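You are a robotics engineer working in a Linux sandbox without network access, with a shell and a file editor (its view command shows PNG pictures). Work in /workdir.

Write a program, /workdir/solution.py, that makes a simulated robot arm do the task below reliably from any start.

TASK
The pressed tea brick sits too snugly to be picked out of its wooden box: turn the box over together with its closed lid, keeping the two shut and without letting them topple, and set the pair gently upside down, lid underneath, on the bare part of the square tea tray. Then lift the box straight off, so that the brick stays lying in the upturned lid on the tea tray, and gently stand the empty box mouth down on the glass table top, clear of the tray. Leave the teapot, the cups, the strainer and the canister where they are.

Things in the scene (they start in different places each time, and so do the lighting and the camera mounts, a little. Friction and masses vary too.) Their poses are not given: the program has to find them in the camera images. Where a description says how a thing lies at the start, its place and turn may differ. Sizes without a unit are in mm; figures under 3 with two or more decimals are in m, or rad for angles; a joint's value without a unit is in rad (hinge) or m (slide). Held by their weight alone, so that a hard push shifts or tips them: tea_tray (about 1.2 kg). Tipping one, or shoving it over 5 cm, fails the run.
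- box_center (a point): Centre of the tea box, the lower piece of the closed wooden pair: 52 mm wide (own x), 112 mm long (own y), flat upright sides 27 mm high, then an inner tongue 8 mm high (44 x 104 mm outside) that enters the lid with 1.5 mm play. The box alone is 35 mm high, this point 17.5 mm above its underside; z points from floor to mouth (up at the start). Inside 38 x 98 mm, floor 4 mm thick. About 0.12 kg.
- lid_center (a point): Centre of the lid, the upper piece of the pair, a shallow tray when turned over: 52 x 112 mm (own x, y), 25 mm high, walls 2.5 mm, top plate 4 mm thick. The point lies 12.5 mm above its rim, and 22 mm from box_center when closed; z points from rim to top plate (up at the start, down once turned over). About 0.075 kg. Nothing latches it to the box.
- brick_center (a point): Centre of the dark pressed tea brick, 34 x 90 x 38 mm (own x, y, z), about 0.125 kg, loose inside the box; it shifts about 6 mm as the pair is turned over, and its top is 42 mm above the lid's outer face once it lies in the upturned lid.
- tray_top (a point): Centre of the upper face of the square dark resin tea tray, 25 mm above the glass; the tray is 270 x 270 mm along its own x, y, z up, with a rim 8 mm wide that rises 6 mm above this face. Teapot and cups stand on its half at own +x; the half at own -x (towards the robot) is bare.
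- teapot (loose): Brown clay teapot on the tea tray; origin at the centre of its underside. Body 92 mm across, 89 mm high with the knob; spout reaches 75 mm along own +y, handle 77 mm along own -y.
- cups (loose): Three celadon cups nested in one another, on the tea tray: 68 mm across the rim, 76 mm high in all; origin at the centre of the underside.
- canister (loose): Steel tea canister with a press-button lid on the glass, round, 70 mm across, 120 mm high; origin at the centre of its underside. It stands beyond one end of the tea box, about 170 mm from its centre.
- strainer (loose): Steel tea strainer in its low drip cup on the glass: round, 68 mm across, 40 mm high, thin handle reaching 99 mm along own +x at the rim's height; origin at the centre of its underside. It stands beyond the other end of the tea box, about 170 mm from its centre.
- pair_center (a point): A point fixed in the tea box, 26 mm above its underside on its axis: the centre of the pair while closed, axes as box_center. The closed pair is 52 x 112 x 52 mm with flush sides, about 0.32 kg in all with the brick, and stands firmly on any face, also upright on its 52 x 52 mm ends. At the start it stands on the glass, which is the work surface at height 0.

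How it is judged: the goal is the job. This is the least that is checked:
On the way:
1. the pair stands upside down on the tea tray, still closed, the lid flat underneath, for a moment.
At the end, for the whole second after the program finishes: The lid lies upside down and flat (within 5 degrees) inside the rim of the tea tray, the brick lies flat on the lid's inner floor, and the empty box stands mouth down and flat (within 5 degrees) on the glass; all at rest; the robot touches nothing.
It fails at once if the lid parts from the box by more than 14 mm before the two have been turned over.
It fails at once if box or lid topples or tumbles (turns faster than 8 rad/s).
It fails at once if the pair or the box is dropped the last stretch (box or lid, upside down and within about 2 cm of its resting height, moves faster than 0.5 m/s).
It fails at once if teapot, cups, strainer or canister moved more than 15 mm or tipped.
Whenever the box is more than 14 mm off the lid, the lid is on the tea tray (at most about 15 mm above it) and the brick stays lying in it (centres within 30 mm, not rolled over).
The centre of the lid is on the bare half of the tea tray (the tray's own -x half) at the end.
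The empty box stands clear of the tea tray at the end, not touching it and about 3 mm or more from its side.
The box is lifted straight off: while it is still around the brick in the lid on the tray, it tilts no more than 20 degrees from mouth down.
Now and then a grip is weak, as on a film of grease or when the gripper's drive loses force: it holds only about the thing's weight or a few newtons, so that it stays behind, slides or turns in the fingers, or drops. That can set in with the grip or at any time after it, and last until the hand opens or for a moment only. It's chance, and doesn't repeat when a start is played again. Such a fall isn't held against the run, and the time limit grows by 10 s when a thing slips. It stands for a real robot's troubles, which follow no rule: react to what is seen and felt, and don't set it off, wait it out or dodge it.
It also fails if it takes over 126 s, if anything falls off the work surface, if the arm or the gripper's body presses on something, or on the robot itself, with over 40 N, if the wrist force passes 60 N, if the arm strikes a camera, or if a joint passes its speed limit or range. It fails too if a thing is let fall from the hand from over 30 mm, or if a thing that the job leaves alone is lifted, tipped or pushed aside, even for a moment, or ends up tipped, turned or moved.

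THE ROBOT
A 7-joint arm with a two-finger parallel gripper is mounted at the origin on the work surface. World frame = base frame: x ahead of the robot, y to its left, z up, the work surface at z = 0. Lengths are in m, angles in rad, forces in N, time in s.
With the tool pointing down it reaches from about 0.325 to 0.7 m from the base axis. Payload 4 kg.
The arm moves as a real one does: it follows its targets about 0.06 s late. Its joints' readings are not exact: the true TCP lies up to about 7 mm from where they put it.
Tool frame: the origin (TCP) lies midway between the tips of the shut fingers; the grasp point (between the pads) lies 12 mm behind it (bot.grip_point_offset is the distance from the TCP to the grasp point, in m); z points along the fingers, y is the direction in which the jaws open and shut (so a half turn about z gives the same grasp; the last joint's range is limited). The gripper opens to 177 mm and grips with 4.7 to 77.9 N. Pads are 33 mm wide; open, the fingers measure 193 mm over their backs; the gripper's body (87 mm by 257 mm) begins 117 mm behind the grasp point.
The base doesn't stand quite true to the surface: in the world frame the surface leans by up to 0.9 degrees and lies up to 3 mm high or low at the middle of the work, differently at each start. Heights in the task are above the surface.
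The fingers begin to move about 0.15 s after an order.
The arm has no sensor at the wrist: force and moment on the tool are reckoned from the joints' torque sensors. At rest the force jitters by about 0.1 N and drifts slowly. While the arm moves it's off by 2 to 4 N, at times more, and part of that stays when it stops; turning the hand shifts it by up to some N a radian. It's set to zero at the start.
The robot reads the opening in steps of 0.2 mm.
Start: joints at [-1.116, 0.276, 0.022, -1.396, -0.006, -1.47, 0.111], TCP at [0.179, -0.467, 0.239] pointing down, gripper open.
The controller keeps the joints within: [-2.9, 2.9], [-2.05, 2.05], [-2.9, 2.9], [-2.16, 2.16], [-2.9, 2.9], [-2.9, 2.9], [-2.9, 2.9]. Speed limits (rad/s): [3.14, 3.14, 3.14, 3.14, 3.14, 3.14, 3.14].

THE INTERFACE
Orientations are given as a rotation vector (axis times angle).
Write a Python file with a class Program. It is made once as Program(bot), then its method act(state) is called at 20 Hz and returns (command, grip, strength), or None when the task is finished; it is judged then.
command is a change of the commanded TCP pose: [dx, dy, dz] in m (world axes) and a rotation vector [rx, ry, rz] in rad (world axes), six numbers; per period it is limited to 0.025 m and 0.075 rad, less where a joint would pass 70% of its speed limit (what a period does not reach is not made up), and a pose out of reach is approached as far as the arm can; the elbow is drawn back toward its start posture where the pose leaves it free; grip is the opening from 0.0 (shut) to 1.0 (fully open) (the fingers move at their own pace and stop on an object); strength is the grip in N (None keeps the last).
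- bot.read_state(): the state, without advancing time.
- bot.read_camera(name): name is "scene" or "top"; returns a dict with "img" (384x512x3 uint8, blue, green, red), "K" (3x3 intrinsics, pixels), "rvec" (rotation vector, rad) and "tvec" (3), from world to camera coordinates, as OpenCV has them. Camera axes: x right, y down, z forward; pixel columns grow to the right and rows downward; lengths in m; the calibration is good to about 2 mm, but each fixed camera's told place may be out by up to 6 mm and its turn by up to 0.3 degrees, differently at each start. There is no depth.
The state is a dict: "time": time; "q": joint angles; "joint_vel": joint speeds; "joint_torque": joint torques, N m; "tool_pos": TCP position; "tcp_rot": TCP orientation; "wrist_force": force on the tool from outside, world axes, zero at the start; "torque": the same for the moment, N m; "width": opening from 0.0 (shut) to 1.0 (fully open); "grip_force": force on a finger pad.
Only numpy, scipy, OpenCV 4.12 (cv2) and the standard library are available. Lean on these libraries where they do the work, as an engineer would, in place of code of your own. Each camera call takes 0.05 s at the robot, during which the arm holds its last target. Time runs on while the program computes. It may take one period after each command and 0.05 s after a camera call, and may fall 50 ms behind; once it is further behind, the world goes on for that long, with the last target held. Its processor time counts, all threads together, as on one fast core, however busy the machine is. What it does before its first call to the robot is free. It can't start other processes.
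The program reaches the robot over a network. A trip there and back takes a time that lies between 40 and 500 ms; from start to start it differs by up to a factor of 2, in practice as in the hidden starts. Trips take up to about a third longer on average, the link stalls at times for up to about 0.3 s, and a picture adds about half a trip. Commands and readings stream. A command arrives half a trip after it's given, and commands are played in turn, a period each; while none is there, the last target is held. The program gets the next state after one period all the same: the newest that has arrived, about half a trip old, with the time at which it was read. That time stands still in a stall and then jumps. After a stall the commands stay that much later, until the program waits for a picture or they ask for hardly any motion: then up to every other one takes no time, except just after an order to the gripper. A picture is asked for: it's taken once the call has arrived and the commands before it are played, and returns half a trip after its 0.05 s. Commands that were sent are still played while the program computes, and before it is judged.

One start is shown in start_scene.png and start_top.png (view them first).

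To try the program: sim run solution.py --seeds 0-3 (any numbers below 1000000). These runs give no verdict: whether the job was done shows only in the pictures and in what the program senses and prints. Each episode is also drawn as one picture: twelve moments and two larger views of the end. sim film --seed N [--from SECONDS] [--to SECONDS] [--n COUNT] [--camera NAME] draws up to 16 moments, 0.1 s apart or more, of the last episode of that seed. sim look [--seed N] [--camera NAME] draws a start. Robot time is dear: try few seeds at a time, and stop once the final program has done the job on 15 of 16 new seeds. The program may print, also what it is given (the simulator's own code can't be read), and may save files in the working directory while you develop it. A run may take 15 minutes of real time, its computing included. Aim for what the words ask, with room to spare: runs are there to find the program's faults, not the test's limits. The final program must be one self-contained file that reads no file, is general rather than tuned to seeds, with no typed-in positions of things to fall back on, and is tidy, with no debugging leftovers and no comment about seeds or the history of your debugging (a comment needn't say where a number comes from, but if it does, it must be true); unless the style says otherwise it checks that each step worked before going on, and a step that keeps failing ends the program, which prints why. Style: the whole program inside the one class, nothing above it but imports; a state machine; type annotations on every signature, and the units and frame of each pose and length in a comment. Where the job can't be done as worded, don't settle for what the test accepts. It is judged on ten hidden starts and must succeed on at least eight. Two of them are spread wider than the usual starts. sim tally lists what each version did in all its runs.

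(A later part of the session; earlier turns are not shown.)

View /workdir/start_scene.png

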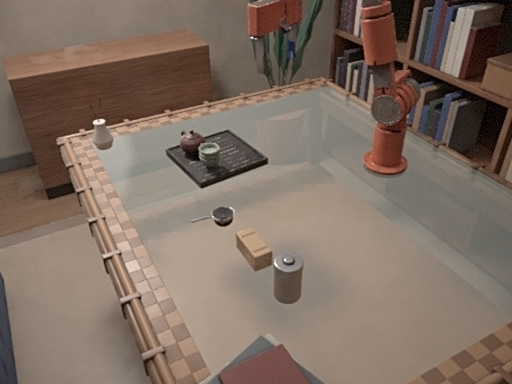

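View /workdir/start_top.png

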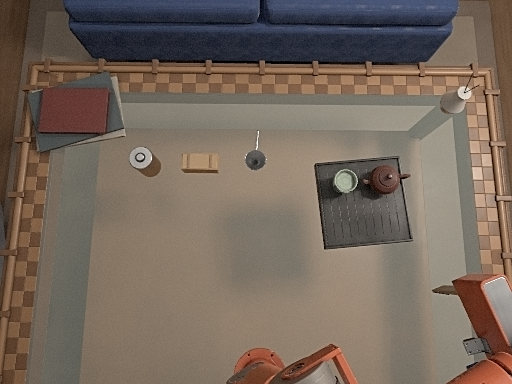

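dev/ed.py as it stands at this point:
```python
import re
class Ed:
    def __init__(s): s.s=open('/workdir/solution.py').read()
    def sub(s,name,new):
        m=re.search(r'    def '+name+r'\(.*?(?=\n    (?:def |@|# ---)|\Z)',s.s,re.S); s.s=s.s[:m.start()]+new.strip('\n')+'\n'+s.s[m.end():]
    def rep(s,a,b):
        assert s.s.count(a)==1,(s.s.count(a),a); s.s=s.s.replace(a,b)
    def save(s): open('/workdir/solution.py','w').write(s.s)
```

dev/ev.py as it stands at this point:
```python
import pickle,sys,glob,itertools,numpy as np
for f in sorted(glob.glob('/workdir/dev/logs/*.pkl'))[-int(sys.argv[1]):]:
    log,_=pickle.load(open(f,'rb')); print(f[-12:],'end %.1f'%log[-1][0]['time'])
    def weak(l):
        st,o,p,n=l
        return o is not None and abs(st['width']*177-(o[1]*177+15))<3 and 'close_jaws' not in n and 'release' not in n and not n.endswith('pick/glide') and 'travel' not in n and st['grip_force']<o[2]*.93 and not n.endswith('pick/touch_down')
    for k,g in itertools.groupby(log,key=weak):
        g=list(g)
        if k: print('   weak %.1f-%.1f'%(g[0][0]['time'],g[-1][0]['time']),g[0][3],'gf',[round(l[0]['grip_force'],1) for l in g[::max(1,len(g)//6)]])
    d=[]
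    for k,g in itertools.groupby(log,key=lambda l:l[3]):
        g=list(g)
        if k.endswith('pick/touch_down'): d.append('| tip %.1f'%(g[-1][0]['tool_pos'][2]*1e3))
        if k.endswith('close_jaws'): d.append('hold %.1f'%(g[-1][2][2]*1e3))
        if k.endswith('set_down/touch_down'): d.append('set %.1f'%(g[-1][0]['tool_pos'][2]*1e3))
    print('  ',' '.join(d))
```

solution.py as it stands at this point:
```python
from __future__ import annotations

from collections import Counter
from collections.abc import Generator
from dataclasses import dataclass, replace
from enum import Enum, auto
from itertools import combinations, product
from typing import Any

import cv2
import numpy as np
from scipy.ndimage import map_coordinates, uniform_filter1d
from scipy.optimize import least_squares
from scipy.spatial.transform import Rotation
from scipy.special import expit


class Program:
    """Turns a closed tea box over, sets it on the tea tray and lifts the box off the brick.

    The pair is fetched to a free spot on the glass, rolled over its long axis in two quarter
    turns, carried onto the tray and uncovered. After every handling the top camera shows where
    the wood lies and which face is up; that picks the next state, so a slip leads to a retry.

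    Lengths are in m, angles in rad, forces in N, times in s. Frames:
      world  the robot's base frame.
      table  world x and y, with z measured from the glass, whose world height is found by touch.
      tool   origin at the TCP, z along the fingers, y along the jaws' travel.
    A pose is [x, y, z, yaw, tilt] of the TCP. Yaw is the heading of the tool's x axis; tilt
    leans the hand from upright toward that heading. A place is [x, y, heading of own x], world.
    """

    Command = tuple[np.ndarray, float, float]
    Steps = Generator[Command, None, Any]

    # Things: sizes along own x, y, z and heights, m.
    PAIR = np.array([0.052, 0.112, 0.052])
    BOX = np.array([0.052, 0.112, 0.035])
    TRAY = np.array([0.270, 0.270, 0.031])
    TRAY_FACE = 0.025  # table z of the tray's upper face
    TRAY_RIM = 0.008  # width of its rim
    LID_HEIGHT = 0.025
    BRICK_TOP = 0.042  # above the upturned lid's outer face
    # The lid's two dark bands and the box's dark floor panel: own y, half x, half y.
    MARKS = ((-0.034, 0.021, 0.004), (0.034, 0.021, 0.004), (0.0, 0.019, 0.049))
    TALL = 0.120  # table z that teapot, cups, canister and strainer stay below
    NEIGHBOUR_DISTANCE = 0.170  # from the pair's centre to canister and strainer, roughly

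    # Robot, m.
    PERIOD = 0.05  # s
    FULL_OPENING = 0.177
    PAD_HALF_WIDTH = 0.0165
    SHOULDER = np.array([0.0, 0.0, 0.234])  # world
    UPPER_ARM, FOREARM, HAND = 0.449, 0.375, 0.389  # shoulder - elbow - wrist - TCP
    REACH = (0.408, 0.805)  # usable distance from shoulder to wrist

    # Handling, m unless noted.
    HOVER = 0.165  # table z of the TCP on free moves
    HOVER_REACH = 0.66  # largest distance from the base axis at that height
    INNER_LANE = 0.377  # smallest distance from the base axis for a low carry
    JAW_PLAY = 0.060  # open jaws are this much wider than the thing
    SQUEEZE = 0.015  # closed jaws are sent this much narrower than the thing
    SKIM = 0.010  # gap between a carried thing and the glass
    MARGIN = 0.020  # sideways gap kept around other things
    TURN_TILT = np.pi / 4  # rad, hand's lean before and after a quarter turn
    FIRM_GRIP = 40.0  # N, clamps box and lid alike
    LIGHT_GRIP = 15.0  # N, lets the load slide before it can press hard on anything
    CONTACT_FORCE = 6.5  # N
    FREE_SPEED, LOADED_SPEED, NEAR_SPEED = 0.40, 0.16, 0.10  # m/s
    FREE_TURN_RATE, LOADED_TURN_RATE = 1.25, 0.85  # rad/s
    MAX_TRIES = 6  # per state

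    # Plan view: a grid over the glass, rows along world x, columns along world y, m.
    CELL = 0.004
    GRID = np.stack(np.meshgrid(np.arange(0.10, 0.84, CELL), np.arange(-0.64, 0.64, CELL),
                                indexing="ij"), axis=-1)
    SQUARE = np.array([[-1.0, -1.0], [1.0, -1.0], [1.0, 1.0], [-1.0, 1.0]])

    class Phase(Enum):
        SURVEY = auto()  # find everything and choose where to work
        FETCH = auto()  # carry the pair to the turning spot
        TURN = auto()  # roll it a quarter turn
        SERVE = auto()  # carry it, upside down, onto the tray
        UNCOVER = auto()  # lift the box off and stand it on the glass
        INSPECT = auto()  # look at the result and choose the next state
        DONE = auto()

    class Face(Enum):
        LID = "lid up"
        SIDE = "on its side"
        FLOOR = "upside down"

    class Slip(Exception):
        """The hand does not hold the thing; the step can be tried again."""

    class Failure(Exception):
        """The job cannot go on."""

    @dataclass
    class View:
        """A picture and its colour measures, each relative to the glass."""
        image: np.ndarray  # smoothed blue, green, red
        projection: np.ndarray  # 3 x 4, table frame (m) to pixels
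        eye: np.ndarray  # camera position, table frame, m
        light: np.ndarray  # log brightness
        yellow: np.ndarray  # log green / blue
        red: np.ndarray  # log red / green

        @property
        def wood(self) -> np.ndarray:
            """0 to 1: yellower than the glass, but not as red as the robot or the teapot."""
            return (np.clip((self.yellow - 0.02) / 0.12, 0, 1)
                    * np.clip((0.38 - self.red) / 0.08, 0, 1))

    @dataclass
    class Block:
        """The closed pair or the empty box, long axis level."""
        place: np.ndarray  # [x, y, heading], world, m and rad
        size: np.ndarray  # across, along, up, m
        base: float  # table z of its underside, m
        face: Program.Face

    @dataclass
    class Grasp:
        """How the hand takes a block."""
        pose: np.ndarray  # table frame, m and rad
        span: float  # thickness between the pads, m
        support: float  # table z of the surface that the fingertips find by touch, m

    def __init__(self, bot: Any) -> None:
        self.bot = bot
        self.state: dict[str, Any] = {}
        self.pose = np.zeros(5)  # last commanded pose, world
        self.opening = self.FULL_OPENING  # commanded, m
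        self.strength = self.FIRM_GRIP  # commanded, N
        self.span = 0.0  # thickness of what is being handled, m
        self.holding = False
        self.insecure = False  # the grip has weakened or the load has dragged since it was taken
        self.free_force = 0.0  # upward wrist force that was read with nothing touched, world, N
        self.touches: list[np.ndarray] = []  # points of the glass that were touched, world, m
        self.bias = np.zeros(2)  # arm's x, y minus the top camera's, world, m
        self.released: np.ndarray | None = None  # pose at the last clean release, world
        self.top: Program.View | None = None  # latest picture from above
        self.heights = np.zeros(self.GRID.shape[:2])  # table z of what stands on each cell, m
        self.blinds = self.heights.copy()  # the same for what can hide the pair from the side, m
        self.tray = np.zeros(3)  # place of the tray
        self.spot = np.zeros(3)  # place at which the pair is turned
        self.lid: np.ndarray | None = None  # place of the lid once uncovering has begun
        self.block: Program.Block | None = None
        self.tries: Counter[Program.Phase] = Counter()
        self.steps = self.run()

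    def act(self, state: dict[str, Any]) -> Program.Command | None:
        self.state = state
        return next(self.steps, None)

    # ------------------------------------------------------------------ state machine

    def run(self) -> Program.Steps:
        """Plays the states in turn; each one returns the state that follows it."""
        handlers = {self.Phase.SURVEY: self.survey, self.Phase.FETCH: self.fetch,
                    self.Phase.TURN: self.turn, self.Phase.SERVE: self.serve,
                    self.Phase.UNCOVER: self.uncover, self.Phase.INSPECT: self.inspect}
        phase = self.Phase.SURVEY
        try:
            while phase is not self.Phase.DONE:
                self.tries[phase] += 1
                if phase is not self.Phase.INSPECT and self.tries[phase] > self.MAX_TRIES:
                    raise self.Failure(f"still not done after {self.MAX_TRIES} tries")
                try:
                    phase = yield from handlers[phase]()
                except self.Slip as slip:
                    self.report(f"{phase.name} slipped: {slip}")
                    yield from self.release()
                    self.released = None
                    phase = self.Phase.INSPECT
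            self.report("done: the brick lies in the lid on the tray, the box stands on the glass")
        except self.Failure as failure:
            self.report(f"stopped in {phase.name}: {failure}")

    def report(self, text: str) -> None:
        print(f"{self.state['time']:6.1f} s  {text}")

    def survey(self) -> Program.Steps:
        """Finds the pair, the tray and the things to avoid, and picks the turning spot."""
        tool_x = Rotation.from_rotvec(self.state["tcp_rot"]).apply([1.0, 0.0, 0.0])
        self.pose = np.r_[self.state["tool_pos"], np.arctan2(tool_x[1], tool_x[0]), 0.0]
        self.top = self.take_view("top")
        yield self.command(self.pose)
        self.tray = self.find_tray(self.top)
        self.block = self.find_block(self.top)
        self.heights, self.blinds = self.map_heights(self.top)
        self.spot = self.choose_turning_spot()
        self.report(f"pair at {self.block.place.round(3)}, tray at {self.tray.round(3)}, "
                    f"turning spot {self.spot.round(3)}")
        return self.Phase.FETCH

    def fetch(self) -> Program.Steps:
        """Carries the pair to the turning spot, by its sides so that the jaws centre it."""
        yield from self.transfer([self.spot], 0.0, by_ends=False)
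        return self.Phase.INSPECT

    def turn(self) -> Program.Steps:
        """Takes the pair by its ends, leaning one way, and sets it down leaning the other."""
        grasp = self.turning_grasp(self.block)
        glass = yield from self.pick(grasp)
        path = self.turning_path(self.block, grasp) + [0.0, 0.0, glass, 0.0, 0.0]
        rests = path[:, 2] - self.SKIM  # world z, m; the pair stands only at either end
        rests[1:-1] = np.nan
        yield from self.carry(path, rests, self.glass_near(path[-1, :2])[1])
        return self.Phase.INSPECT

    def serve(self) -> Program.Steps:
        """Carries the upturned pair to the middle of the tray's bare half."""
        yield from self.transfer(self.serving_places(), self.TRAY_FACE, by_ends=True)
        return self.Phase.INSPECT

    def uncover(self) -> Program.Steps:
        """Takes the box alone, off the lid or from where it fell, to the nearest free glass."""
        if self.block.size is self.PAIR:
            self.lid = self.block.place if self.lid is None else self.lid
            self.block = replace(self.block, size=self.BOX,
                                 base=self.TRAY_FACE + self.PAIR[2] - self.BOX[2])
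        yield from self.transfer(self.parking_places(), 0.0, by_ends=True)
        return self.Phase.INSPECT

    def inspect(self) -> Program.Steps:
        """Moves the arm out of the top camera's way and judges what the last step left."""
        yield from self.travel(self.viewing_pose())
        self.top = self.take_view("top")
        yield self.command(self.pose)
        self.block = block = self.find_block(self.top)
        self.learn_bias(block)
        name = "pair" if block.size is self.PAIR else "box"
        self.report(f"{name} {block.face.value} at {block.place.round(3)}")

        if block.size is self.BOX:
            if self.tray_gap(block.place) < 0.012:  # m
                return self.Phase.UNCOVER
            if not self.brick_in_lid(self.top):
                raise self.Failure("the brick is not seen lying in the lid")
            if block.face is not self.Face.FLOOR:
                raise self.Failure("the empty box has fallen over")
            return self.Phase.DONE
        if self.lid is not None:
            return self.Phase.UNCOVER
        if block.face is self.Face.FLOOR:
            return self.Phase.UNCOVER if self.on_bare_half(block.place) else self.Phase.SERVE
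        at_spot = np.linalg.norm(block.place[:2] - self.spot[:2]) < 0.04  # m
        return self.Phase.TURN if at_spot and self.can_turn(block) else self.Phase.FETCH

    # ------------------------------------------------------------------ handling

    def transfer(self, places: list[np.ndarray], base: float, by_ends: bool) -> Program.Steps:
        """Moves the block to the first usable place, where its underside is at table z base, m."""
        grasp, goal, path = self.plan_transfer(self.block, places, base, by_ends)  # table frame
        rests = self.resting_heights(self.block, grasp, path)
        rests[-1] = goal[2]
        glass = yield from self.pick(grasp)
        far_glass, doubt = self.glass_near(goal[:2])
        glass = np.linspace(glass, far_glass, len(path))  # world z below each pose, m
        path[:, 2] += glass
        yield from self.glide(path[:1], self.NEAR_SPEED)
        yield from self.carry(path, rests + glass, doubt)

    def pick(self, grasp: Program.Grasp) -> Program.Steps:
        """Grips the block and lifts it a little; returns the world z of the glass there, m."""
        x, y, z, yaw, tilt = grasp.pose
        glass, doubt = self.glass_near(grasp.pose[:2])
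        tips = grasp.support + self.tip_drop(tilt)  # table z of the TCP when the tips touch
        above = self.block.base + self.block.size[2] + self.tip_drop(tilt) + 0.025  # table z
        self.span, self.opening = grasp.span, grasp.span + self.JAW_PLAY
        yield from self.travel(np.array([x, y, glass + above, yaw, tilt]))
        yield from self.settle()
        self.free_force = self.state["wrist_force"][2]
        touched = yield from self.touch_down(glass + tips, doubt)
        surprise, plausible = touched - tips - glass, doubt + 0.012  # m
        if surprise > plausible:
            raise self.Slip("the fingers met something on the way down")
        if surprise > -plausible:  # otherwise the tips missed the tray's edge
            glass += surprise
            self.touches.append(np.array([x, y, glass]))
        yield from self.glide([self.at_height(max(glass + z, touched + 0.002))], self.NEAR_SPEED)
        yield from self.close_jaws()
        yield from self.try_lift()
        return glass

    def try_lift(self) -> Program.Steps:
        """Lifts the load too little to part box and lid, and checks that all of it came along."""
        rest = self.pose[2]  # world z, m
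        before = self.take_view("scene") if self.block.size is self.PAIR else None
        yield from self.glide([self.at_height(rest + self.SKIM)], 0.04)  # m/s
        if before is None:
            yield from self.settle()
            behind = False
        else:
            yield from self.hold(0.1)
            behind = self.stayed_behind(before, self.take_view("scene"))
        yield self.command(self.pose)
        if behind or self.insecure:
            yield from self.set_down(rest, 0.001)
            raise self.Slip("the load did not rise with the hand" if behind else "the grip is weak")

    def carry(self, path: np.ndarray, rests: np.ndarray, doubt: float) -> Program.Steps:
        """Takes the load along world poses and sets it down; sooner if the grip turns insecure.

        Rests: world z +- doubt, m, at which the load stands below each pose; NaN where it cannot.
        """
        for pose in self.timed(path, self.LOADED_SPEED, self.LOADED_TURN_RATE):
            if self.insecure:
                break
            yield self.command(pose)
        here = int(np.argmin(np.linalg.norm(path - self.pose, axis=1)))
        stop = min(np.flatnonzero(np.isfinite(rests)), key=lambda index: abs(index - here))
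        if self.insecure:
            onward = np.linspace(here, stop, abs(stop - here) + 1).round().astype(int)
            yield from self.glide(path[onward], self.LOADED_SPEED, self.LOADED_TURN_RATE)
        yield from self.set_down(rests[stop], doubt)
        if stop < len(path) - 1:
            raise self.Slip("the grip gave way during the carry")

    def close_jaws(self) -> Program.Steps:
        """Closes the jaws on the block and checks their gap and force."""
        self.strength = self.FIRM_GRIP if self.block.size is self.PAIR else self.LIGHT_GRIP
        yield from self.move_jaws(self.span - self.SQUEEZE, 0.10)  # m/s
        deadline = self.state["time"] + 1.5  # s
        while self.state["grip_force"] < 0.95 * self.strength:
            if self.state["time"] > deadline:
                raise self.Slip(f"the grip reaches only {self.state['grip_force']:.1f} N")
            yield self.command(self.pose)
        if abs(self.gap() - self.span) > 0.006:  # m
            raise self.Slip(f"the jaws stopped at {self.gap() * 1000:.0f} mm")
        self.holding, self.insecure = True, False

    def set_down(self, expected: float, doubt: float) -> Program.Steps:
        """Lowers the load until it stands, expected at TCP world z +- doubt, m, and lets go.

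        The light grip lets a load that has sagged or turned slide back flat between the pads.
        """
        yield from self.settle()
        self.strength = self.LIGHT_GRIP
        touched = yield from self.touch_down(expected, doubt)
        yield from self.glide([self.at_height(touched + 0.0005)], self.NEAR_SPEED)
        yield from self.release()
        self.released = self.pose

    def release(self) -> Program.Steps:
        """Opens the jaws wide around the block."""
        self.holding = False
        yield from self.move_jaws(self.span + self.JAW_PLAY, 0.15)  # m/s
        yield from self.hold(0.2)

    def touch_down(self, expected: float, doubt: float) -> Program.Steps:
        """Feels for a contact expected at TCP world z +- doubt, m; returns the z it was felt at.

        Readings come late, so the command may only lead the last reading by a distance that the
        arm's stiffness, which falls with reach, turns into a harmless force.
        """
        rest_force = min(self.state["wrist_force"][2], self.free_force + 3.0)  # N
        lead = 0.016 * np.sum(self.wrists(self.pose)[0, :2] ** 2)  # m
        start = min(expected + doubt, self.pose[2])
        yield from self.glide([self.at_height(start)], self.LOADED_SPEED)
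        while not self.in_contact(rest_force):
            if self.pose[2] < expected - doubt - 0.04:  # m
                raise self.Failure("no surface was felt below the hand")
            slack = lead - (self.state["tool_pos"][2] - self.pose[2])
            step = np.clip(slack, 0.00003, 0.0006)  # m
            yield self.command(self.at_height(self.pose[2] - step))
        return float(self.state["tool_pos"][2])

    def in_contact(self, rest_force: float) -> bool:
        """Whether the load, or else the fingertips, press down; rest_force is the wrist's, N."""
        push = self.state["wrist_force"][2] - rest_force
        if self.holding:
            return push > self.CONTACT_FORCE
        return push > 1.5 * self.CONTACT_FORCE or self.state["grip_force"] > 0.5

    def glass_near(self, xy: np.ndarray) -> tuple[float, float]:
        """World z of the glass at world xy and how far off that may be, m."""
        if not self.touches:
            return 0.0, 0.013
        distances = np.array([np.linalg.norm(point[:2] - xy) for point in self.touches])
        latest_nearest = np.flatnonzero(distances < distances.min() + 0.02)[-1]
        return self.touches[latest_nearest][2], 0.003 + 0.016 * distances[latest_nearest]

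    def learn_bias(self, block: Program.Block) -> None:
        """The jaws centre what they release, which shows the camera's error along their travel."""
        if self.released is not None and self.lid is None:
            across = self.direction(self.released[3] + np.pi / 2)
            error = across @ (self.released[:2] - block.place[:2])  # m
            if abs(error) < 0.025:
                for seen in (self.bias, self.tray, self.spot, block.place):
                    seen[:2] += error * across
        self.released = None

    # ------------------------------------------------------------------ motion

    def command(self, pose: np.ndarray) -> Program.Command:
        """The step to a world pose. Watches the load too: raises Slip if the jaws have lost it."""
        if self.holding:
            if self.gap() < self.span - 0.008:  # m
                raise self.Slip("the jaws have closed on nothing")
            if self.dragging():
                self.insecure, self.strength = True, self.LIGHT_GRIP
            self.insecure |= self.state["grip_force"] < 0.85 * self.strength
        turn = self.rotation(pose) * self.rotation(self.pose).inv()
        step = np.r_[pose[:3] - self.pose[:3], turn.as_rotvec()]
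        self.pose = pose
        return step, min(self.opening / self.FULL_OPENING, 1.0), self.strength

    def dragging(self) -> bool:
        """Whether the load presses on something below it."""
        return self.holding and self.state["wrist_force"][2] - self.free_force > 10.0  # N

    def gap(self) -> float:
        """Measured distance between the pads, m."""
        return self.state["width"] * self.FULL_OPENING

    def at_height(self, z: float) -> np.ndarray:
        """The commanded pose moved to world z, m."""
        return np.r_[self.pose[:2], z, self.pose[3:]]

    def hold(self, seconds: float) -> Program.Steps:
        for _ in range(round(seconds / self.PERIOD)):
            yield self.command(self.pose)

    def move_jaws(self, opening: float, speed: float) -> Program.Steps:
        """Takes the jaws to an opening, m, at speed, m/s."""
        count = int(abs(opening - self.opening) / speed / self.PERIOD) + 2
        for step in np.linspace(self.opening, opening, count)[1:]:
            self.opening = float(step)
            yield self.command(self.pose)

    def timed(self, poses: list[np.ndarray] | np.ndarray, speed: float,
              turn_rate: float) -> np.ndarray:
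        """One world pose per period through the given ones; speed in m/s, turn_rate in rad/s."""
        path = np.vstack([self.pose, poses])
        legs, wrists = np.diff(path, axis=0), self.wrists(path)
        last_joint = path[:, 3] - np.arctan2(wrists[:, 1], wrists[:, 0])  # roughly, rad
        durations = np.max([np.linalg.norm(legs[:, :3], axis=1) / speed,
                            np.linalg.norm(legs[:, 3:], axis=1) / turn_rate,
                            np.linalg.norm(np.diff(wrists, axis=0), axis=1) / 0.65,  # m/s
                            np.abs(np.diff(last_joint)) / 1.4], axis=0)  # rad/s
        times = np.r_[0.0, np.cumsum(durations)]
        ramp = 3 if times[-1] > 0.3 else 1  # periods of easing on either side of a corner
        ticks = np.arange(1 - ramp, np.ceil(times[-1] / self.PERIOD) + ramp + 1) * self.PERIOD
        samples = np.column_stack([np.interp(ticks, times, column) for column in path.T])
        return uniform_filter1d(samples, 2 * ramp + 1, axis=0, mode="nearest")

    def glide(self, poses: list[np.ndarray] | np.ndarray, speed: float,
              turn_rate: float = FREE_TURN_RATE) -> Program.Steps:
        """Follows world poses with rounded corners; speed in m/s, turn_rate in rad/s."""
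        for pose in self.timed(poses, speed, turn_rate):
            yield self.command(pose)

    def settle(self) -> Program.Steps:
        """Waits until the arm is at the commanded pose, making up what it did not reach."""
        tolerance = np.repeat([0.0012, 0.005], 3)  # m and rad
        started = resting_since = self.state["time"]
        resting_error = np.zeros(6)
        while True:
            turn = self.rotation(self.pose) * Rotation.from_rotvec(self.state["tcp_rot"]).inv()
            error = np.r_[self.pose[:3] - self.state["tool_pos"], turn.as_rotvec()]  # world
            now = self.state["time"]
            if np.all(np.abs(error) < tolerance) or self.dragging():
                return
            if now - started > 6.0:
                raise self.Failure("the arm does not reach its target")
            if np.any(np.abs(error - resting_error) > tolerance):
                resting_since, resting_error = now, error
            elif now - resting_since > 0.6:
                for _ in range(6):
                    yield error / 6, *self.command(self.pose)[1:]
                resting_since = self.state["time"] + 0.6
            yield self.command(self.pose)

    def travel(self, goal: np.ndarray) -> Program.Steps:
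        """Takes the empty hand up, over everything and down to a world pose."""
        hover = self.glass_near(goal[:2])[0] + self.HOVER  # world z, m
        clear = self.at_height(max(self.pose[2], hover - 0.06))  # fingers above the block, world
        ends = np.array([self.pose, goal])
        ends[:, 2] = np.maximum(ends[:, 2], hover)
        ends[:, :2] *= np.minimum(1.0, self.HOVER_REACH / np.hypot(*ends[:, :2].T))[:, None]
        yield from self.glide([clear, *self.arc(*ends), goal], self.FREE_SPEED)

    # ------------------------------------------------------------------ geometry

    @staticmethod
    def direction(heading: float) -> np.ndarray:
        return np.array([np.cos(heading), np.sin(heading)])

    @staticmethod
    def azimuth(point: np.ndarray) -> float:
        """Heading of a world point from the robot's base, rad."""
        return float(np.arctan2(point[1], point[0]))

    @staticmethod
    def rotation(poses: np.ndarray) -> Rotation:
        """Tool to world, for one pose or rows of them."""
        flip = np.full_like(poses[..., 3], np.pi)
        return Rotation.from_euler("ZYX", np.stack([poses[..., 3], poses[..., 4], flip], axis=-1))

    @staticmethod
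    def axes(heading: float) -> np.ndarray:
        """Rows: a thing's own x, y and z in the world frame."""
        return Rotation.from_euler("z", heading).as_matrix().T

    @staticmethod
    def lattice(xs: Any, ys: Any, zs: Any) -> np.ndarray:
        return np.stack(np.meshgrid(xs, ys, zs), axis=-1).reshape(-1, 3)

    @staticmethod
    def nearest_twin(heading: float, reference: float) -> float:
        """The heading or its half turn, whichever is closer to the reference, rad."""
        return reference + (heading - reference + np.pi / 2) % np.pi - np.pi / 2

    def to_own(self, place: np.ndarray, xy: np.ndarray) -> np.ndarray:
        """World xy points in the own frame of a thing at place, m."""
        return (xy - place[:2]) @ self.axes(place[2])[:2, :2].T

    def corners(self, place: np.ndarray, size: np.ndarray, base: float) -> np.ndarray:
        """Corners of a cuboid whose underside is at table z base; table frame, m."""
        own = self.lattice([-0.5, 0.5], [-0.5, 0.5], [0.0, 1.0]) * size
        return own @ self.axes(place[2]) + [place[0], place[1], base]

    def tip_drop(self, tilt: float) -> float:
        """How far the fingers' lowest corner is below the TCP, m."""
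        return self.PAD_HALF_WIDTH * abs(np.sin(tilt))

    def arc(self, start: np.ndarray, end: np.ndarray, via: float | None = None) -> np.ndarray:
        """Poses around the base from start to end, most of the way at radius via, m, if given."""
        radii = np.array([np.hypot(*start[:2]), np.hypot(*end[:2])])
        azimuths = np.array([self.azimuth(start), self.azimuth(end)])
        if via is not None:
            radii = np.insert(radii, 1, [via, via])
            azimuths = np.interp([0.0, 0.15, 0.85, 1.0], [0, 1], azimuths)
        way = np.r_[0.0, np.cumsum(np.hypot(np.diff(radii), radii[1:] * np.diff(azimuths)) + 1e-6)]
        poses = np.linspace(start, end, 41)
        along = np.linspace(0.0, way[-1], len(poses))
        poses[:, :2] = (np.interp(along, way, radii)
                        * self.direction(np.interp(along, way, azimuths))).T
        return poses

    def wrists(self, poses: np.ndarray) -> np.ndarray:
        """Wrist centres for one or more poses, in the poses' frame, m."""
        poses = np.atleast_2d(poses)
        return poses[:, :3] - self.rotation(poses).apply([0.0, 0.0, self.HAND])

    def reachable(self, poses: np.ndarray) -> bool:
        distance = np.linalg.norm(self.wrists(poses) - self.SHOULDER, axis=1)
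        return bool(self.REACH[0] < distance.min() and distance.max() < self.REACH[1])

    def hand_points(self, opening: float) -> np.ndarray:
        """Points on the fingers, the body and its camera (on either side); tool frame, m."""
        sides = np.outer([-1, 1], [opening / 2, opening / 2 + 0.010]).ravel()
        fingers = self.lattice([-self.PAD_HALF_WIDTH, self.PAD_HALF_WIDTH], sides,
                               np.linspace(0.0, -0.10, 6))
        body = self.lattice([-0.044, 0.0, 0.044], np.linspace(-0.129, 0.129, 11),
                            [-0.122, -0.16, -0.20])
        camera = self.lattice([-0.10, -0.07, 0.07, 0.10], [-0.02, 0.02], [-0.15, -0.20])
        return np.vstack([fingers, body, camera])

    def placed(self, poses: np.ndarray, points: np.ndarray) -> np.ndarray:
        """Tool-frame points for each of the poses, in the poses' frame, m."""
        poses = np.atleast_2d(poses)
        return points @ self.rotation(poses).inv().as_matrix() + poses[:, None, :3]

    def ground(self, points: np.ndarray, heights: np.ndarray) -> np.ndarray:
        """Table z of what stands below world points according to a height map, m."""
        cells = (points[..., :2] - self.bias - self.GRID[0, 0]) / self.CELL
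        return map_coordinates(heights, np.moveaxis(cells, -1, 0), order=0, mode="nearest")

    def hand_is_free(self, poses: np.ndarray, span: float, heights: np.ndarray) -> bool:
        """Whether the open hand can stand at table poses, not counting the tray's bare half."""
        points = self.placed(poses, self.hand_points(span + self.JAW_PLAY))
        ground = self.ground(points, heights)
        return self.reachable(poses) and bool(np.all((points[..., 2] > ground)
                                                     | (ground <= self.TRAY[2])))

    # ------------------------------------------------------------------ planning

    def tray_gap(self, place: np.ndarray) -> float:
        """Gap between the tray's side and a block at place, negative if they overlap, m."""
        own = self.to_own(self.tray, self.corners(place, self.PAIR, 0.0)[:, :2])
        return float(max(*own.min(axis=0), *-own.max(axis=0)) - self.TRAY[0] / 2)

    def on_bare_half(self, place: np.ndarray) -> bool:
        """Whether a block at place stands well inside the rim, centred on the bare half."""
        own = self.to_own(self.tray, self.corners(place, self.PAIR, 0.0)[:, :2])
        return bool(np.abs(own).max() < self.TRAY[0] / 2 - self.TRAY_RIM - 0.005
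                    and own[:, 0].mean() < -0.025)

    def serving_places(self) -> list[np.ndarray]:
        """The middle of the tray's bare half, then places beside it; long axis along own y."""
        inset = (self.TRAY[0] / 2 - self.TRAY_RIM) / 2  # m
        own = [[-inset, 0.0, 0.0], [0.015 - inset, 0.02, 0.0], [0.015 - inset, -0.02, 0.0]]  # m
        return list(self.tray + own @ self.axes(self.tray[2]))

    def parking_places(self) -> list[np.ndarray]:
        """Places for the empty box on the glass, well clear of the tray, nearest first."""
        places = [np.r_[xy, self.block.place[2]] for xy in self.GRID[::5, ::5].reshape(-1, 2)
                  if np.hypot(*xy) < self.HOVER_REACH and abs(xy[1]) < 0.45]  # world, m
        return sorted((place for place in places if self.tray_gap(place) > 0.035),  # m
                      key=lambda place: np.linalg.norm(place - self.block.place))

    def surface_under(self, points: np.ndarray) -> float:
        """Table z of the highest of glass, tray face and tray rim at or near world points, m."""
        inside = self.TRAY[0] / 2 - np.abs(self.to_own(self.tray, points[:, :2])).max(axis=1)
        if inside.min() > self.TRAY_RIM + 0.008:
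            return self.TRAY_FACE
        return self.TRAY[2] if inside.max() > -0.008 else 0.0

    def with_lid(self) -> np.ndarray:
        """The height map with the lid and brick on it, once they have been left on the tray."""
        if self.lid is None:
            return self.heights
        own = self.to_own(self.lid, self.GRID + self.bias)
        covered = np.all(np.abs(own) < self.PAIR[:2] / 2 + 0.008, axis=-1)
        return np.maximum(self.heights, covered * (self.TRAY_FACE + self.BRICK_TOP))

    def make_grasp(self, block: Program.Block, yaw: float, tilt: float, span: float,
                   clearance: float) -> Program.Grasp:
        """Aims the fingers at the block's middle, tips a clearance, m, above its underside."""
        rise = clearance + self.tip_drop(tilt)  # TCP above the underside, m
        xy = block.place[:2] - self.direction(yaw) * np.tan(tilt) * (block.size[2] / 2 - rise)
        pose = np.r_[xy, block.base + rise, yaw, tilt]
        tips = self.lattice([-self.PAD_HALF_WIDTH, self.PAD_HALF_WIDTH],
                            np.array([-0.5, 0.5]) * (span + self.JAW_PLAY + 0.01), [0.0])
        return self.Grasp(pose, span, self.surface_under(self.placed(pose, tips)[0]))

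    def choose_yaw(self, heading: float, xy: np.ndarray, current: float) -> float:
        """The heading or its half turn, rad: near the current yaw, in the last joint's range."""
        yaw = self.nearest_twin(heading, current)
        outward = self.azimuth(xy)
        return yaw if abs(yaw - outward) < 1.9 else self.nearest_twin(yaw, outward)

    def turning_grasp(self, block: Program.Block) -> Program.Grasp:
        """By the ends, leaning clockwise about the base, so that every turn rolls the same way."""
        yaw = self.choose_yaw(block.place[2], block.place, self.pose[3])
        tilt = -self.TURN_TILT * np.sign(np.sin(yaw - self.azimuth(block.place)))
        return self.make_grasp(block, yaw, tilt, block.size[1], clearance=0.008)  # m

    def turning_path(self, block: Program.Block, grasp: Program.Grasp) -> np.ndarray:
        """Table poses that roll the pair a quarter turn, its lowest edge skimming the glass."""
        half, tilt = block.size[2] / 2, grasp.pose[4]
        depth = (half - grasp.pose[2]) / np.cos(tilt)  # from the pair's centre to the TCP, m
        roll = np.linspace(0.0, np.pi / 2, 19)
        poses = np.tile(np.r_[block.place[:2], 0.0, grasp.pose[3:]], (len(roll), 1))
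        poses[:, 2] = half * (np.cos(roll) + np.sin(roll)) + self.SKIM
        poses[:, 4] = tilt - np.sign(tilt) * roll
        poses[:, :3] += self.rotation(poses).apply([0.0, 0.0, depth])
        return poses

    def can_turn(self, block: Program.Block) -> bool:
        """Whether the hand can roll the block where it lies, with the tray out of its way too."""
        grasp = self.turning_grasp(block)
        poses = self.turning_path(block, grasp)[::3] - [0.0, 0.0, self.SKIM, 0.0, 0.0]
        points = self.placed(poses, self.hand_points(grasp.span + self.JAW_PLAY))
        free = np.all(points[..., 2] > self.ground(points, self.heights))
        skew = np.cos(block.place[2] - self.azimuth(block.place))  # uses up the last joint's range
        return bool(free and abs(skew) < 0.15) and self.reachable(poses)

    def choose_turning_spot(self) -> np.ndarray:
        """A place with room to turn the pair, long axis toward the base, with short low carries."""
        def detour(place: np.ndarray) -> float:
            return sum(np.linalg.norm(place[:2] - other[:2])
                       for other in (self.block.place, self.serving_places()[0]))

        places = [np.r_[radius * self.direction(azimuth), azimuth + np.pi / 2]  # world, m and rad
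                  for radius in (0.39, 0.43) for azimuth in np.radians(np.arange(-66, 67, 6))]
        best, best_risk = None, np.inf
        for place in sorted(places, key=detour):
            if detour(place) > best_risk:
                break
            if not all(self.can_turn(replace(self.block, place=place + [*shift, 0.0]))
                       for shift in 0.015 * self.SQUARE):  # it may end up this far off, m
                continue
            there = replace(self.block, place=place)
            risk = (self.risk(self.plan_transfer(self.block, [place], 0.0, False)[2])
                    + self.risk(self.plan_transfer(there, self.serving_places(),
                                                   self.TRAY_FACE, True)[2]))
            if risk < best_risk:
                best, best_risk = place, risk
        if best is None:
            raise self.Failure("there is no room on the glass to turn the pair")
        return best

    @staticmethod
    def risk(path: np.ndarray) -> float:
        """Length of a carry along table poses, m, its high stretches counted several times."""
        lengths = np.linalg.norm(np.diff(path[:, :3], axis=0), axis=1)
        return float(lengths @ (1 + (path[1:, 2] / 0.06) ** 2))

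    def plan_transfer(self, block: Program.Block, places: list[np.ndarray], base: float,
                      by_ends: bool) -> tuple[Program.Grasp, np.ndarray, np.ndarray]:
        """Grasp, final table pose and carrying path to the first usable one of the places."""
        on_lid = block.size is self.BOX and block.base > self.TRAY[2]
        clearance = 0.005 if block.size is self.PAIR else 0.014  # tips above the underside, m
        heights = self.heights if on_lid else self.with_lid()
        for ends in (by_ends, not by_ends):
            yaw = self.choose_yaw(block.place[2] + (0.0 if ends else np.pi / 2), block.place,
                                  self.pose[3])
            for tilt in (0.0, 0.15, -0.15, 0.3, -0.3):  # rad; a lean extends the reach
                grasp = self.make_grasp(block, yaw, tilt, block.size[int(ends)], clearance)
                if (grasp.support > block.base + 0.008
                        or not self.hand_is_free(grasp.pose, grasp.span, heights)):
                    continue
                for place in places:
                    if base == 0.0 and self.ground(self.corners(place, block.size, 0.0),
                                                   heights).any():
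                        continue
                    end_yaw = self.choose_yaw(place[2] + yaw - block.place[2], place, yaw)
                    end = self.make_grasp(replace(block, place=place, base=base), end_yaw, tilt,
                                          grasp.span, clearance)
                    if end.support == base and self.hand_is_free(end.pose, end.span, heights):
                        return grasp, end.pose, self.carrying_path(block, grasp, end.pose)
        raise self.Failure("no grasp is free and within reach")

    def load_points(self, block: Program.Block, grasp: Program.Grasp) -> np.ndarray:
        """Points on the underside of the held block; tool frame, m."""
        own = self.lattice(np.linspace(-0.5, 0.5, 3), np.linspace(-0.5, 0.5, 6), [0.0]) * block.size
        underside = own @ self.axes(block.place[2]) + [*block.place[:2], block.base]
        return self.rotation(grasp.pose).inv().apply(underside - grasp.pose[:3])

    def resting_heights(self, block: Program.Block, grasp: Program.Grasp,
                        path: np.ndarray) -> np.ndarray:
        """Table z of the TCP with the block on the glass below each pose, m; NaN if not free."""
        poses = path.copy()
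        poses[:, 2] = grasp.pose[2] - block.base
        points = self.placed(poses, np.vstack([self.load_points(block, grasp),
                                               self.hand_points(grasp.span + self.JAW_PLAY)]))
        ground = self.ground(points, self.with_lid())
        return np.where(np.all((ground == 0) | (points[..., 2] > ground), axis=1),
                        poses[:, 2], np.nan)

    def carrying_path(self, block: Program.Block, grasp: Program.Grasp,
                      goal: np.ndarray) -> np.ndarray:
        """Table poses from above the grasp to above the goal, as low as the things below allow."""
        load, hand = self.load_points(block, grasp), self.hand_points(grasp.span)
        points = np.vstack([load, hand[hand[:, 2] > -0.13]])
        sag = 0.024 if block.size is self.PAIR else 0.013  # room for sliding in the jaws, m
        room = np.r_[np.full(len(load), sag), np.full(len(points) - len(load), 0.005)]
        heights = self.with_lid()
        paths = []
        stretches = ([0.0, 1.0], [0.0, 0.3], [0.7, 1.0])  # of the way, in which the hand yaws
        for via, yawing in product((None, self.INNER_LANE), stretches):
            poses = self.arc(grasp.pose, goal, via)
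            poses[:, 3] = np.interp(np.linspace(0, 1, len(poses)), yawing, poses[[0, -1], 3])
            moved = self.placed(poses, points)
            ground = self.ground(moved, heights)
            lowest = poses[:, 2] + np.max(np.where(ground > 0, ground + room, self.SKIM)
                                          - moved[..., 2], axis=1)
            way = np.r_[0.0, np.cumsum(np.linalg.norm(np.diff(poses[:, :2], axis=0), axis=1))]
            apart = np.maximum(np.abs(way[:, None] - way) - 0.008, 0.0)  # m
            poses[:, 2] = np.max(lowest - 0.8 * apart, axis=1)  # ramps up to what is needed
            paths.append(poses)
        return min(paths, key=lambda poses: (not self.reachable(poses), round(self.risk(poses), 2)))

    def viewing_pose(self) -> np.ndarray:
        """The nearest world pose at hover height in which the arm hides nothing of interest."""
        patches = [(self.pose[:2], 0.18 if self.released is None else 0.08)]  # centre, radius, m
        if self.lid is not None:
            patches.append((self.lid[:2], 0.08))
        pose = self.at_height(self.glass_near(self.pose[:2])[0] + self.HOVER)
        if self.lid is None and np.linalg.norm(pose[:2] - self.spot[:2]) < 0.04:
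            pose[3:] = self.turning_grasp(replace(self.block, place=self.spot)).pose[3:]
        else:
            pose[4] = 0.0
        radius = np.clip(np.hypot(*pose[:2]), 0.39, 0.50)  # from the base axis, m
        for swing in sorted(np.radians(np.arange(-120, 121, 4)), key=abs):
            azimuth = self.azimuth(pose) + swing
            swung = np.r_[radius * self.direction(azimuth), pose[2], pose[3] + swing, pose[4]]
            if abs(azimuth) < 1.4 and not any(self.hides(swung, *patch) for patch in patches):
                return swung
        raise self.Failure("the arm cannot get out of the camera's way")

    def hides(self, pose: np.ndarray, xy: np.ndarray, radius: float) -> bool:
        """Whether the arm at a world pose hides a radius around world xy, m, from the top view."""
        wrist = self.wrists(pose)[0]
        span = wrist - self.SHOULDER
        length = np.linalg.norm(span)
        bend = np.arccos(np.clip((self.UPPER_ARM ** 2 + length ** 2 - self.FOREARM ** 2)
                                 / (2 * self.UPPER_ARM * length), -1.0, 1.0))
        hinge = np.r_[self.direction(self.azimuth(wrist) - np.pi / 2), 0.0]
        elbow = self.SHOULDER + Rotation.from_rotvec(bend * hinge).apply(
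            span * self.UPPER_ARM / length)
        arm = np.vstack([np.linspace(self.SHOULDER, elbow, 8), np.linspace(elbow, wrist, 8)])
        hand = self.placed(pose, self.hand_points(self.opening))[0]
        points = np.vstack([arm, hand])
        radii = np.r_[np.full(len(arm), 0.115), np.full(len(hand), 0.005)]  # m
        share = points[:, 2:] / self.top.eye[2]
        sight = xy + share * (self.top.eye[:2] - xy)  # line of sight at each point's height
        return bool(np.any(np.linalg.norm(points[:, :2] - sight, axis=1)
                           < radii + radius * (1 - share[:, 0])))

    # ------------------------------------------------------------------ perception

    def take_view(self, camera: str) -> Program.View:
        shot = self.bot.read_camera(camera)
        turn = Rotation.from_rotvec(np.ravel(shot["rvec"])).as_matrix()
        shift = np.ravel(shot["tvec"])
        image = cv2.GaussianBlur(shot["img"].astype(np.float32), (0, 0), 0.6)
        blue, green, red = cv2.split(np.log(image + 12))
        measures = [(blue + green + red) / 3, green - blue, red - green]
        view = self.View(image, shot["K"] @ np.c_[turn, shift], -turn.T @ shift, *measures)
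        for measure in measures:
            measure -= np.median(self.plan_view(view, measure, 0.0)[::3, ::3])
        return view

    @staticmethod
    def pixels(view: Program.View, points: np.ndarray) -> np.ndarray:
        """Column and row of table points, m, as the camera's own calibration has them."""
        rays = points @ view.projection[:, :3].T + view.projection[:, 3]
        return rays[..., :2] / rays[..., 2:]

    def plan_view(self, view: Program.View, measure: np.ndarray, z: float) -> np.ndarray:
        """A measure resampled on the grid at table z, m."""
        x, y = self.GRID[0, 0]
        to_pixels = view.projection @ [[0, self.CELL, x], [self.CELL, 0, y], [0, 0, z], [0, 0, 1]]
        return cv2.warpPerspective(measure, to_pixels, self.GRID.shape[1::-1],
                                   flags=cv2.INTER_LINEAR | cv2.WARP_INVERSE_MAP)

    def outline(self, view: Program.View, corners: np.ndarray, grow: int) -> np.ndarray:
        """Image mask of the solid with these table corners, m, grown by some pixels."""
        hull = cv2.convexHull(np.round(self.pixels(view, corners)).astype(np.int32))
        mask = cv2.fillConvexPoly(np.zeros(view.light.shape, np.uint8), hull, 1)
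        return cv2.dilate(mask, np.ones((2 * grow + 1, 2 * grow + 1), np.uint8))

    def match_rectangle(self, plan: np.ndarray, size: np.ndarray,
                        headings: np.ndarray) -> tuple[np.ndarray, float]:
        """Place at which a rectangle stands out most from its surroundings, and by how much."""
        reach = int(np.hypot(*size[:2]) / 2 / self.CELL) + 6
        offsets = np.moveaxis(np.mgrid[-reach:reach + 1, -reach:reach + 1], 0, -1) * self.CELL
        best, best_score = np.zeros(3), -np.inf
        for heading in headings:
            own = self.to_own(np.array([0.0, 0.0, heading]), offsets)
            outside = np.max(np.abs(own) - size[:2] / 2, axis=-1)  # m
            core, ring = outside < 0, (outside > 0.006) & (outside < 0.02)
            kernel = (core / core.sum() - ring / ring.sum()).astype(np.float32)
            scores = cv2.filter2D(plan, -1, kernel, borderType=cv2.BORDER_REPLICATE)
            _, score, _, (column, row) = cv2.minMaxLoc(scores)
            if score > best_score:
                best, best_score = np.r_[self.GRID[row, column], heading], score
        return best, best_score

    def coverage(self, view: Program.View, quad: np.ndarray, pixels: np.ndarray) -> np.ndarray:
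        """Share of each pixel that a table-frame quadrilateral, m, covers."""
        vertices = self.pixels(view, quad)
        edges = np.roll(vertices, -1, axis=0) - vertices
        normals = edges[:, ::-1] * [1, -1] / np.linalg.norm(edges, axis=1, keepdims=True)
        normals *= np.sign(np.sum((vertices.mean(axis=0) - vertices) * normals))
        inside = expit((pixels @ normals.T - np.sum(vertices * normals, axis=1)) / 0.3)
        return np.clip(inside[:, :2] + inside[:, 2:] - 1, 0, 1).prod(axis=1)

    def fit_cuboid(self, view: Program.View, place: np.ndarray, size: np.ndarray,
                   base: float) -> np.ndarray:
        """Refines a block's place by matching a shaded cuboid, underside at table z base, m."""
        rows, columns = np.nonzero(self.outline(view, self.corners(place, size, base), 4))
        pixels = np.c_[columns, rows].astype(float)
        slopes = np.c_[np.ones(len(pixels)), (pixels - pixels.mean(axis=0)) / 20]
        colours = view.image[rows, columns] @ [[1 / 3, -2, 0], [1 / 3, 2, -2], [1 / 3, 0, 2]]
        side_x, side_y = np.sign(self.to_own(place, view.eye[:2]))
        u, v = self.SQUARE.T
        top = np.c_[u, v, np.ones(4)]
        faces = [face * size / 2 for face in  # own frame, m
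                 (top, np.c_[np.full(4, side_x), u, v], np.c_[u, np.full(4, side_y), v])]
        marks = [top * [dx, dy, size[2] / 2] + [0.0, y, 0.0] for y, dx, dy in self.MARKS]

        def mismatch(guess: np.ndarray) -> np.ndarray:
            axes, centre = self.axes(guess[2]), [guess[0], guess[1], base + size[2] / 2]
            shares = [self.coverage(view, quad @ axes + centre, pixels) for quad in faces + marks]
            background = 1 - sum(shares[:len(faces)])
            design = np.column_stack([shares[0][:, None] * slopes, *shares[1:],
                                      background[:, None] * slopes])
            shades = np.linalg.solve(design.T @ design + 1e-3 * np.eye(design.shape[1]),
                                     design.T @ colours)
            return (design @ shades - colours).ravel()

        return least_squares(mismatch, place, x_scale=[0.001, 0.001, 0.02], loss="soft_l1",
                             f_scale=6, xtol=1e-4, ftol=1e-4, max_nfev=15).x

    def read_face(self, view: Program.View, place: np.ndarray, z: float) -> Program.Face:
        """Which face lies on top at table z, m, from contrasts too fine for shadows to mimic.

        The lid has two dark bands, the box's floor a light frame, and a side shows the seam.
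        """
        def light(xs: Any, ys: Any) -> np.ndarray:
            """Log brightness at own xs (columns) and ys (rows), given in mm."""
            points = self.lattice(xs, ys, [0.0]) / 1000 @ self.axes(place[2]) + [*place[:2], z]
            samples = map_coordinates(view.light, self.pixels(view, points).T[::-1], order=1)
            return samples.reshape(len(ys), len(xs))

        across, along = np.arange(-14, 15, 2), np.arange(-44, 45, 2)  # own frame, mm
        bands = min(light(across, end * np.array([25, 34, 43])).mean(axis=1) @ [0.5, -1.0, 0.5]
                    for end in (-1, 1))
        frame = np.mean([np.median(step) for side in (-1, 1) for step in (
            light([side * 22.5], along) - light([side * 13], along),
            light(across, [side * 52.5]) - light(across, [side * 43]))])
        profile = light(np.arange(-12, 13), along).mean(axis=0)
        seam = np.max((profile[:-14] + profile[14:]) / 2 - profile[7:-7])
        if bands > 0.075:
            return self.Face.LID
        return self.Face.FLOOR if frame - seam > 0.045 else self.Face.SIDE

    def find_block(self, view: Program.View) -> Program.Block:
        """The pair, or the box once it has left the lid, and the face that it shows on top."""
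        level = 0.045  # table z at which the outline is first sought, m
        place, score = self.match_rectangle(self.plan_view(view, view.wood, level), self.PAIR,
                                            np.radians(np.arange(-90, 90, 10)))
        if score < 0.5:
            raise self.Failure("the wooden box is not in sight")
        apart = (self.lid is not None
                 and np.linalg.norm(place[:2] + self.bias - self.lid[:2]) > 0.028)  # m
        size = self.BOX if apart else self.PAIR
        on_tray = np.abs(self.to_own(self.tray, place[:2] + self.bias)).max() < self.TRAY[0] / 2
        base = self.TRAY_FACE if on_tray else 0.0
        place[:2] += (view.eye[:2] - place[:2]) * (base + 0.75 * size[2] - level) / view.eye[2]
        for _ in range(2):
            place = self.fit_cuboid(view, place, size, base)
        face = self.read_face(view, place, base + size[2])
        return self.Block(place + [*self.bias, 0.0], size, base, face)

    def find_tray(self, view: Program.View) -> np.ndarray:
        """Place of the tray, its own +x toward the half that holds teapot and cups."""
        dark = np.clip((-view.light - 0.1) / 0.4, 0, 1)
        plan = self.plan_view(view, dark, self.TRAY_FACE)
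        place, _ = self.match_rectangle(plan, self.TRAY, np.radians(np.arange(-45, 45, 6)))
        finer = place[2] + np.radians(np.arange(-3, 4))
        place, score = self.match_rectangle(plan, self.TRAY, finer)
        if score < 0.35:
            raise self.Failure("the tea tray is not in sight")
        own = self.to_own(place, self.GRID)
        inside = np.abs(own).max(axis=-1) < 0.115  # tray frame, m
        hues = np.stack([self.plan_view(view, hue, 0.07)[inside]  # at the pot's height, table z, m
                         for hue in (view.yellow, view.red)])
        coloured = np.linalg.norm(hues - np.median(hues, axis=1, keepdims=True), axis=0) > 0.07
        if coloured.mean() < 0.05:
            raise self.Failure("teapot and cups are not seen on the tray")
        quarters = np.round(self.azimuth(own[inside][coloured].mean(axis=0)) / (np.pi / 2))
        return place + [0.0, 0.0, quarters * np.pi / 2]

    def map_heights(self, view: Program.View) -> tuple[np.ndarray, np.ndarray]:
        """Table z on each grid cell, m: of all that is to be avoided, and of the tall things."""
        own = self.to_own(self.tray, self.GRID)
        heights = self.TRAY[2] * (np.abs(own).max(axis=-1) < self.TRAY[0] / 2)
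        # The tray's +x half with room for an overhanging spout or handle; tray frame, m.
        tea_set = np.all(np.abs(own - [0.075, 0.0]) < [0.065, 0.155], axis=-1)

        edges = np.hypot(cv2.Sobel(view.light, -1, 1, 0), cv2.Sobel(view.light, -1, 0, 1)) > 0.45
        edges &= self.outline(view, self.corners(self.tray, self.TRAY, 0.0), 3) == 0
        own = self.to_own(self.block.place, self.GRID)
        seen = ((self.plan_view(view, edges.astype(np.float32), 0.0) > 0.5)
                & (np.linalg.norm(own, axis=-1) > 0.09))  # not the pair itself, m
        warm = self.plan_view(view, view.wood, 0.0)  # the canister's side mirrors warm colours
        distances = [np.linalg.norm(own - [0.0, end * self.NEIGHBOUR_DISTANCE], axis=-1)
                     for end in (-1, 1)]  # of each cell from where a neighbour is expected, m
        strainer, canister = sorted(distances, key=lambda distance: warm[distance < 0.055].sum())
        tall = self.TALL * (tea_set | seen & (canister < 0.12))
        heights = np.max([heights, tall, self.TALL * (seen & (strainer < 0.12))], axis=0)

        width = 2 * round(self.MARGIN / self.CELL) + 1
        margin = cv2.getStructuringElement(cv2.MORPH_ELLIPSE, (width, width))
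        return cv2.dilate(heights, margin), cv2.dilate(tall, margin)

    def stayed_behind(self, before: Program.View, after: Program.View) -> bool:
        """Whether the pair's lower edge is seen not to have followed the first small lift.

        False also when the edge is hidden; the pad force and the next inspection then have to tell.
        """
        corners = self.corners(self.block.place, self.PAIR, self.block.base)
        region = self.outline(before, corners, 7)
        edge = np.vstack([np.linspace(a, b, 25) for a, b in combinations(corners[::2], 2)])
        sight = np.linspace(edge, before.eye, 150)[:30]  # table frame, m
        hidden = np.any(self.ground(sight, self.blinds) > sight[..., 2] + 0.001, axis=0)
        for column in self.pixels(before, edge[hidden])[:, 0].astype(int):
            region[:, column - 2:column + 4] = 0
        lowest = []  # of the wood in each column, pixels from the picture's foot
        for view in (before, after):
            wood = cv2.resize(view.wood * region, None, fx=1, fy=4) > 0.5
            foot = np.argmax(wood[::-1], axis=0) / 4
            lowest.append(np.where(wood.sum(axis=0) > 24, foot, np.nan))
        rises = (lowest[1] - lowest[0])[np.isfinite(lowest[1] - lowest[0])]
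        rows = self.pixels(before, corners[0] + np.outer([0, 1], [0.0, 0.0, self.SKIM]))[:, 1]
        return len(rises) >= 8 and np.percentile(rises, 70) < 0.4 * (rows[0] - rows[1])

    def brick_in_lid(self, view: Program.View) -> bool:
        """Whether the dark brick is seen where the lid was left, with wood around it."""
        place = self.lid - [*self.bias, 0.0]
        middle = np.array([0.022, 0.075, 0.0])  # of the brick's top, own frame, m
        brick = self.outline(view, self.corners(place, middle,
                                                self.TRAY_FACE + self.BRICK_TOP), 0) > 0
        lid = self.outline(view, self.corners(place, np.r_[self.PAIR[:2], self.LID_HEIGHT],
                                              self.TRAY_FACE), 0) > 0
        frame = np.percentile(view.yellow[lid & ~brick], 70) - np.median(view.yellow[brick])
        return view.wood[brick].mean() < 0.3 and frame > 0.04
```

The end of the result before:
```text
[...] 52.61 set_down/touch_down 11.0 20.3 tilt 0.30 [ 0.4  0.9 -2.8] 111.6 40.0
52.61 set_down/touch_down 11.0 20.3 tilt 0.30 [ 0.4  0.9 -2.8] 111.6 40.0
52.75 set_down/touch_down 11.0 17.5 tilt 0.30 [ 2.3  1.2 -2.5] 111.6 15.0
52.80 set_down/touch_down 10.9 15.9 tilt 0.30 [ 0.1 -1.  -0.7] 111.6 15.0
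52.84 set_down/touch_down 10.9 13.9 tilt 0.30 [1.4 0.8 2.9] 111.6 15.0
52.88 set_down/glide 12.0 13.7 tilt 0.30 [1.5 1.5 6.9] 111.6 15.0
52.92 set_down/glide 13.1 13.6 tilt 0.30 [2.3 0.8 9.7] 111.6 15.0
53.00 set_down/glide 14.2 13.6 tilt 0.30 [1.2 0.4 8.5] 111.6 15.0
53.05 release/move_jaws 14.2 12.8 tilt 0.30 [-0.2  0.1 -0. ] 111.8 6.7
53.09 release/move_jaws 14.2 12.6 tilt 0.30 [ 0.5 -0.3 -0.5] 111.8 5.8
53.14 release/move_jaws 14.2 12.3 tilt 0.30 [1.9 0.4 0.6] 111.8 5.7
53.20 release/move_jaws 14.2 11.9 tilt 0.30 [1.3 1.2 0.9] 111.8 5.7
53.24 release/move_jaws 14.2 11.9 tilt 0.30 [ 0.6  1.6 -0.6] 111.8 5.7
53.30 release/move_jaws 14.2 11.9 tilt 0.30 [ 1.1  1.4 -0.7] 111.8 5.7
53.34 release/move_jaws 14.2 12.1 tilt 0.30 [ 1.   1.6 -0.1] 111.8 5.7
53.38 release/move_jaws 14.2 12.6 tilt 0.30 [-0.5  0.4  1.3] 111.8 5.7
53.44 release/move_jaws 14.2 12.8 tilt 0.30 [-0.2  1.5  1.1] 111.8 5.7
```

```bash
cd /workdir && python3 - <<'E'
import sys; sys.path.insert(0,'dev')
from ed import Ed
e=Ed()
e.sub('set_down','''
    def set_down(self, expected: float, doubt: float) -> Program.Steps:
        """Lowers the load until it stands, expected at TCP world z +- doubt, m, and lets go.

        The light grip lets a load that has sagged or turned slide back flat between the pads.
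        It can slide until the fingertips stand on the surface, where they would jam in opening,
        so the jaws first open just enough to let go, and the hand rises a little.
        """
        yield from self.settle()
        self.strength = self.LIGHT_GRIP
        touched = yield from self.touch_down(expected, doubt)
        yield from self.glide([self.at_height(touched + 0.0005)], self.NEAR_SPEED)
        yield from self.release(0.004)  # m
        yield from self.glide([self.at_height(touched + 0.005)], self.NEAR_SPEED)
        yield from self.release(self.JAW_PLAY)
        self.released = self.pose
''')
e.sub('release','''
    def release(self, play: float) -> Program.Steps:
        """Opens the jaws until they are wider than the block by play, m."""
        self.holding = False
        yield from self.move_jaws(self.span + play, 0.15)  # m/s
        yield from self.hold(0.2)
''')
e.rep("yield from self.release()\n","yield from self.release(self.JAW_PLAY)\n")
e.save()
E
cat solution.py dev/wrap_tail.py > dev/tiptest.py
cat >> dev/tiptest.py <<'E'
_Log = Program
class Program(_Log):
    # test of the release: lower with the lightest grip until the fingertips stand on the surface
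    def touch_down(s, expected, doubt):
        if s.holding: s.strength = 4.7
        return (yield from _Log.touch_down(s, expected, doubt))
    def in_contact(s, rest):
        if s.holding: return s.state['wrist_force'][2] - rest > 14
        return _Log.in_contact(s, rest)
    def dragging(s): return False
E
sim run dev/tiptest.py --seeds 101; python3 dev/ev.py 1
```

```text
seed 101: ran (85.58 s, 0.55 s of it while the program computed)
  peaks (forces smoothed over 0.04 s; joint_speed as a share of its limit): {'wrist_N': 23.17, 'joint_speed': 0.58}
  printed:
       0.3 s  pair at [ 0.657  0.187 -0.029], tray at [ 0.58  -0.26  -0.035], turning spot [0.39  0.    1.571]
      22.1 s  pair lid up at [ 0.379  0.    -1.572]
      38.3 s  pair on its side at [ 0.379 -0.007 -1.566]
      53.5 s  pair upside down at [ 0.38  -0.01  -1.565]
      67.7 s  pair upside down at [ 0.516 -0.254 -0.049]
      84.0 s  box upside down at [ 0.38  -0.259 -0.055]
      84.0 s  done: the brick lies in the lid on the tray, the box stands on the glass
    log /workdir/dev/logs/1799218093388056518.pkl
seed 101 drawn, picture: /workdir/pics/film_57_101.png
1 run
88056518.pkl end 84.0
   weak 31.1-31.1 turn/carry gf [22.5]
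   weak 62.6-62.6 serve/transfer/carry/set_down/touch_down/touch_down gf [4.2]
   hold 3.8 hold 14.6 hold 14.6 hold 2.1 hold 55.0
```

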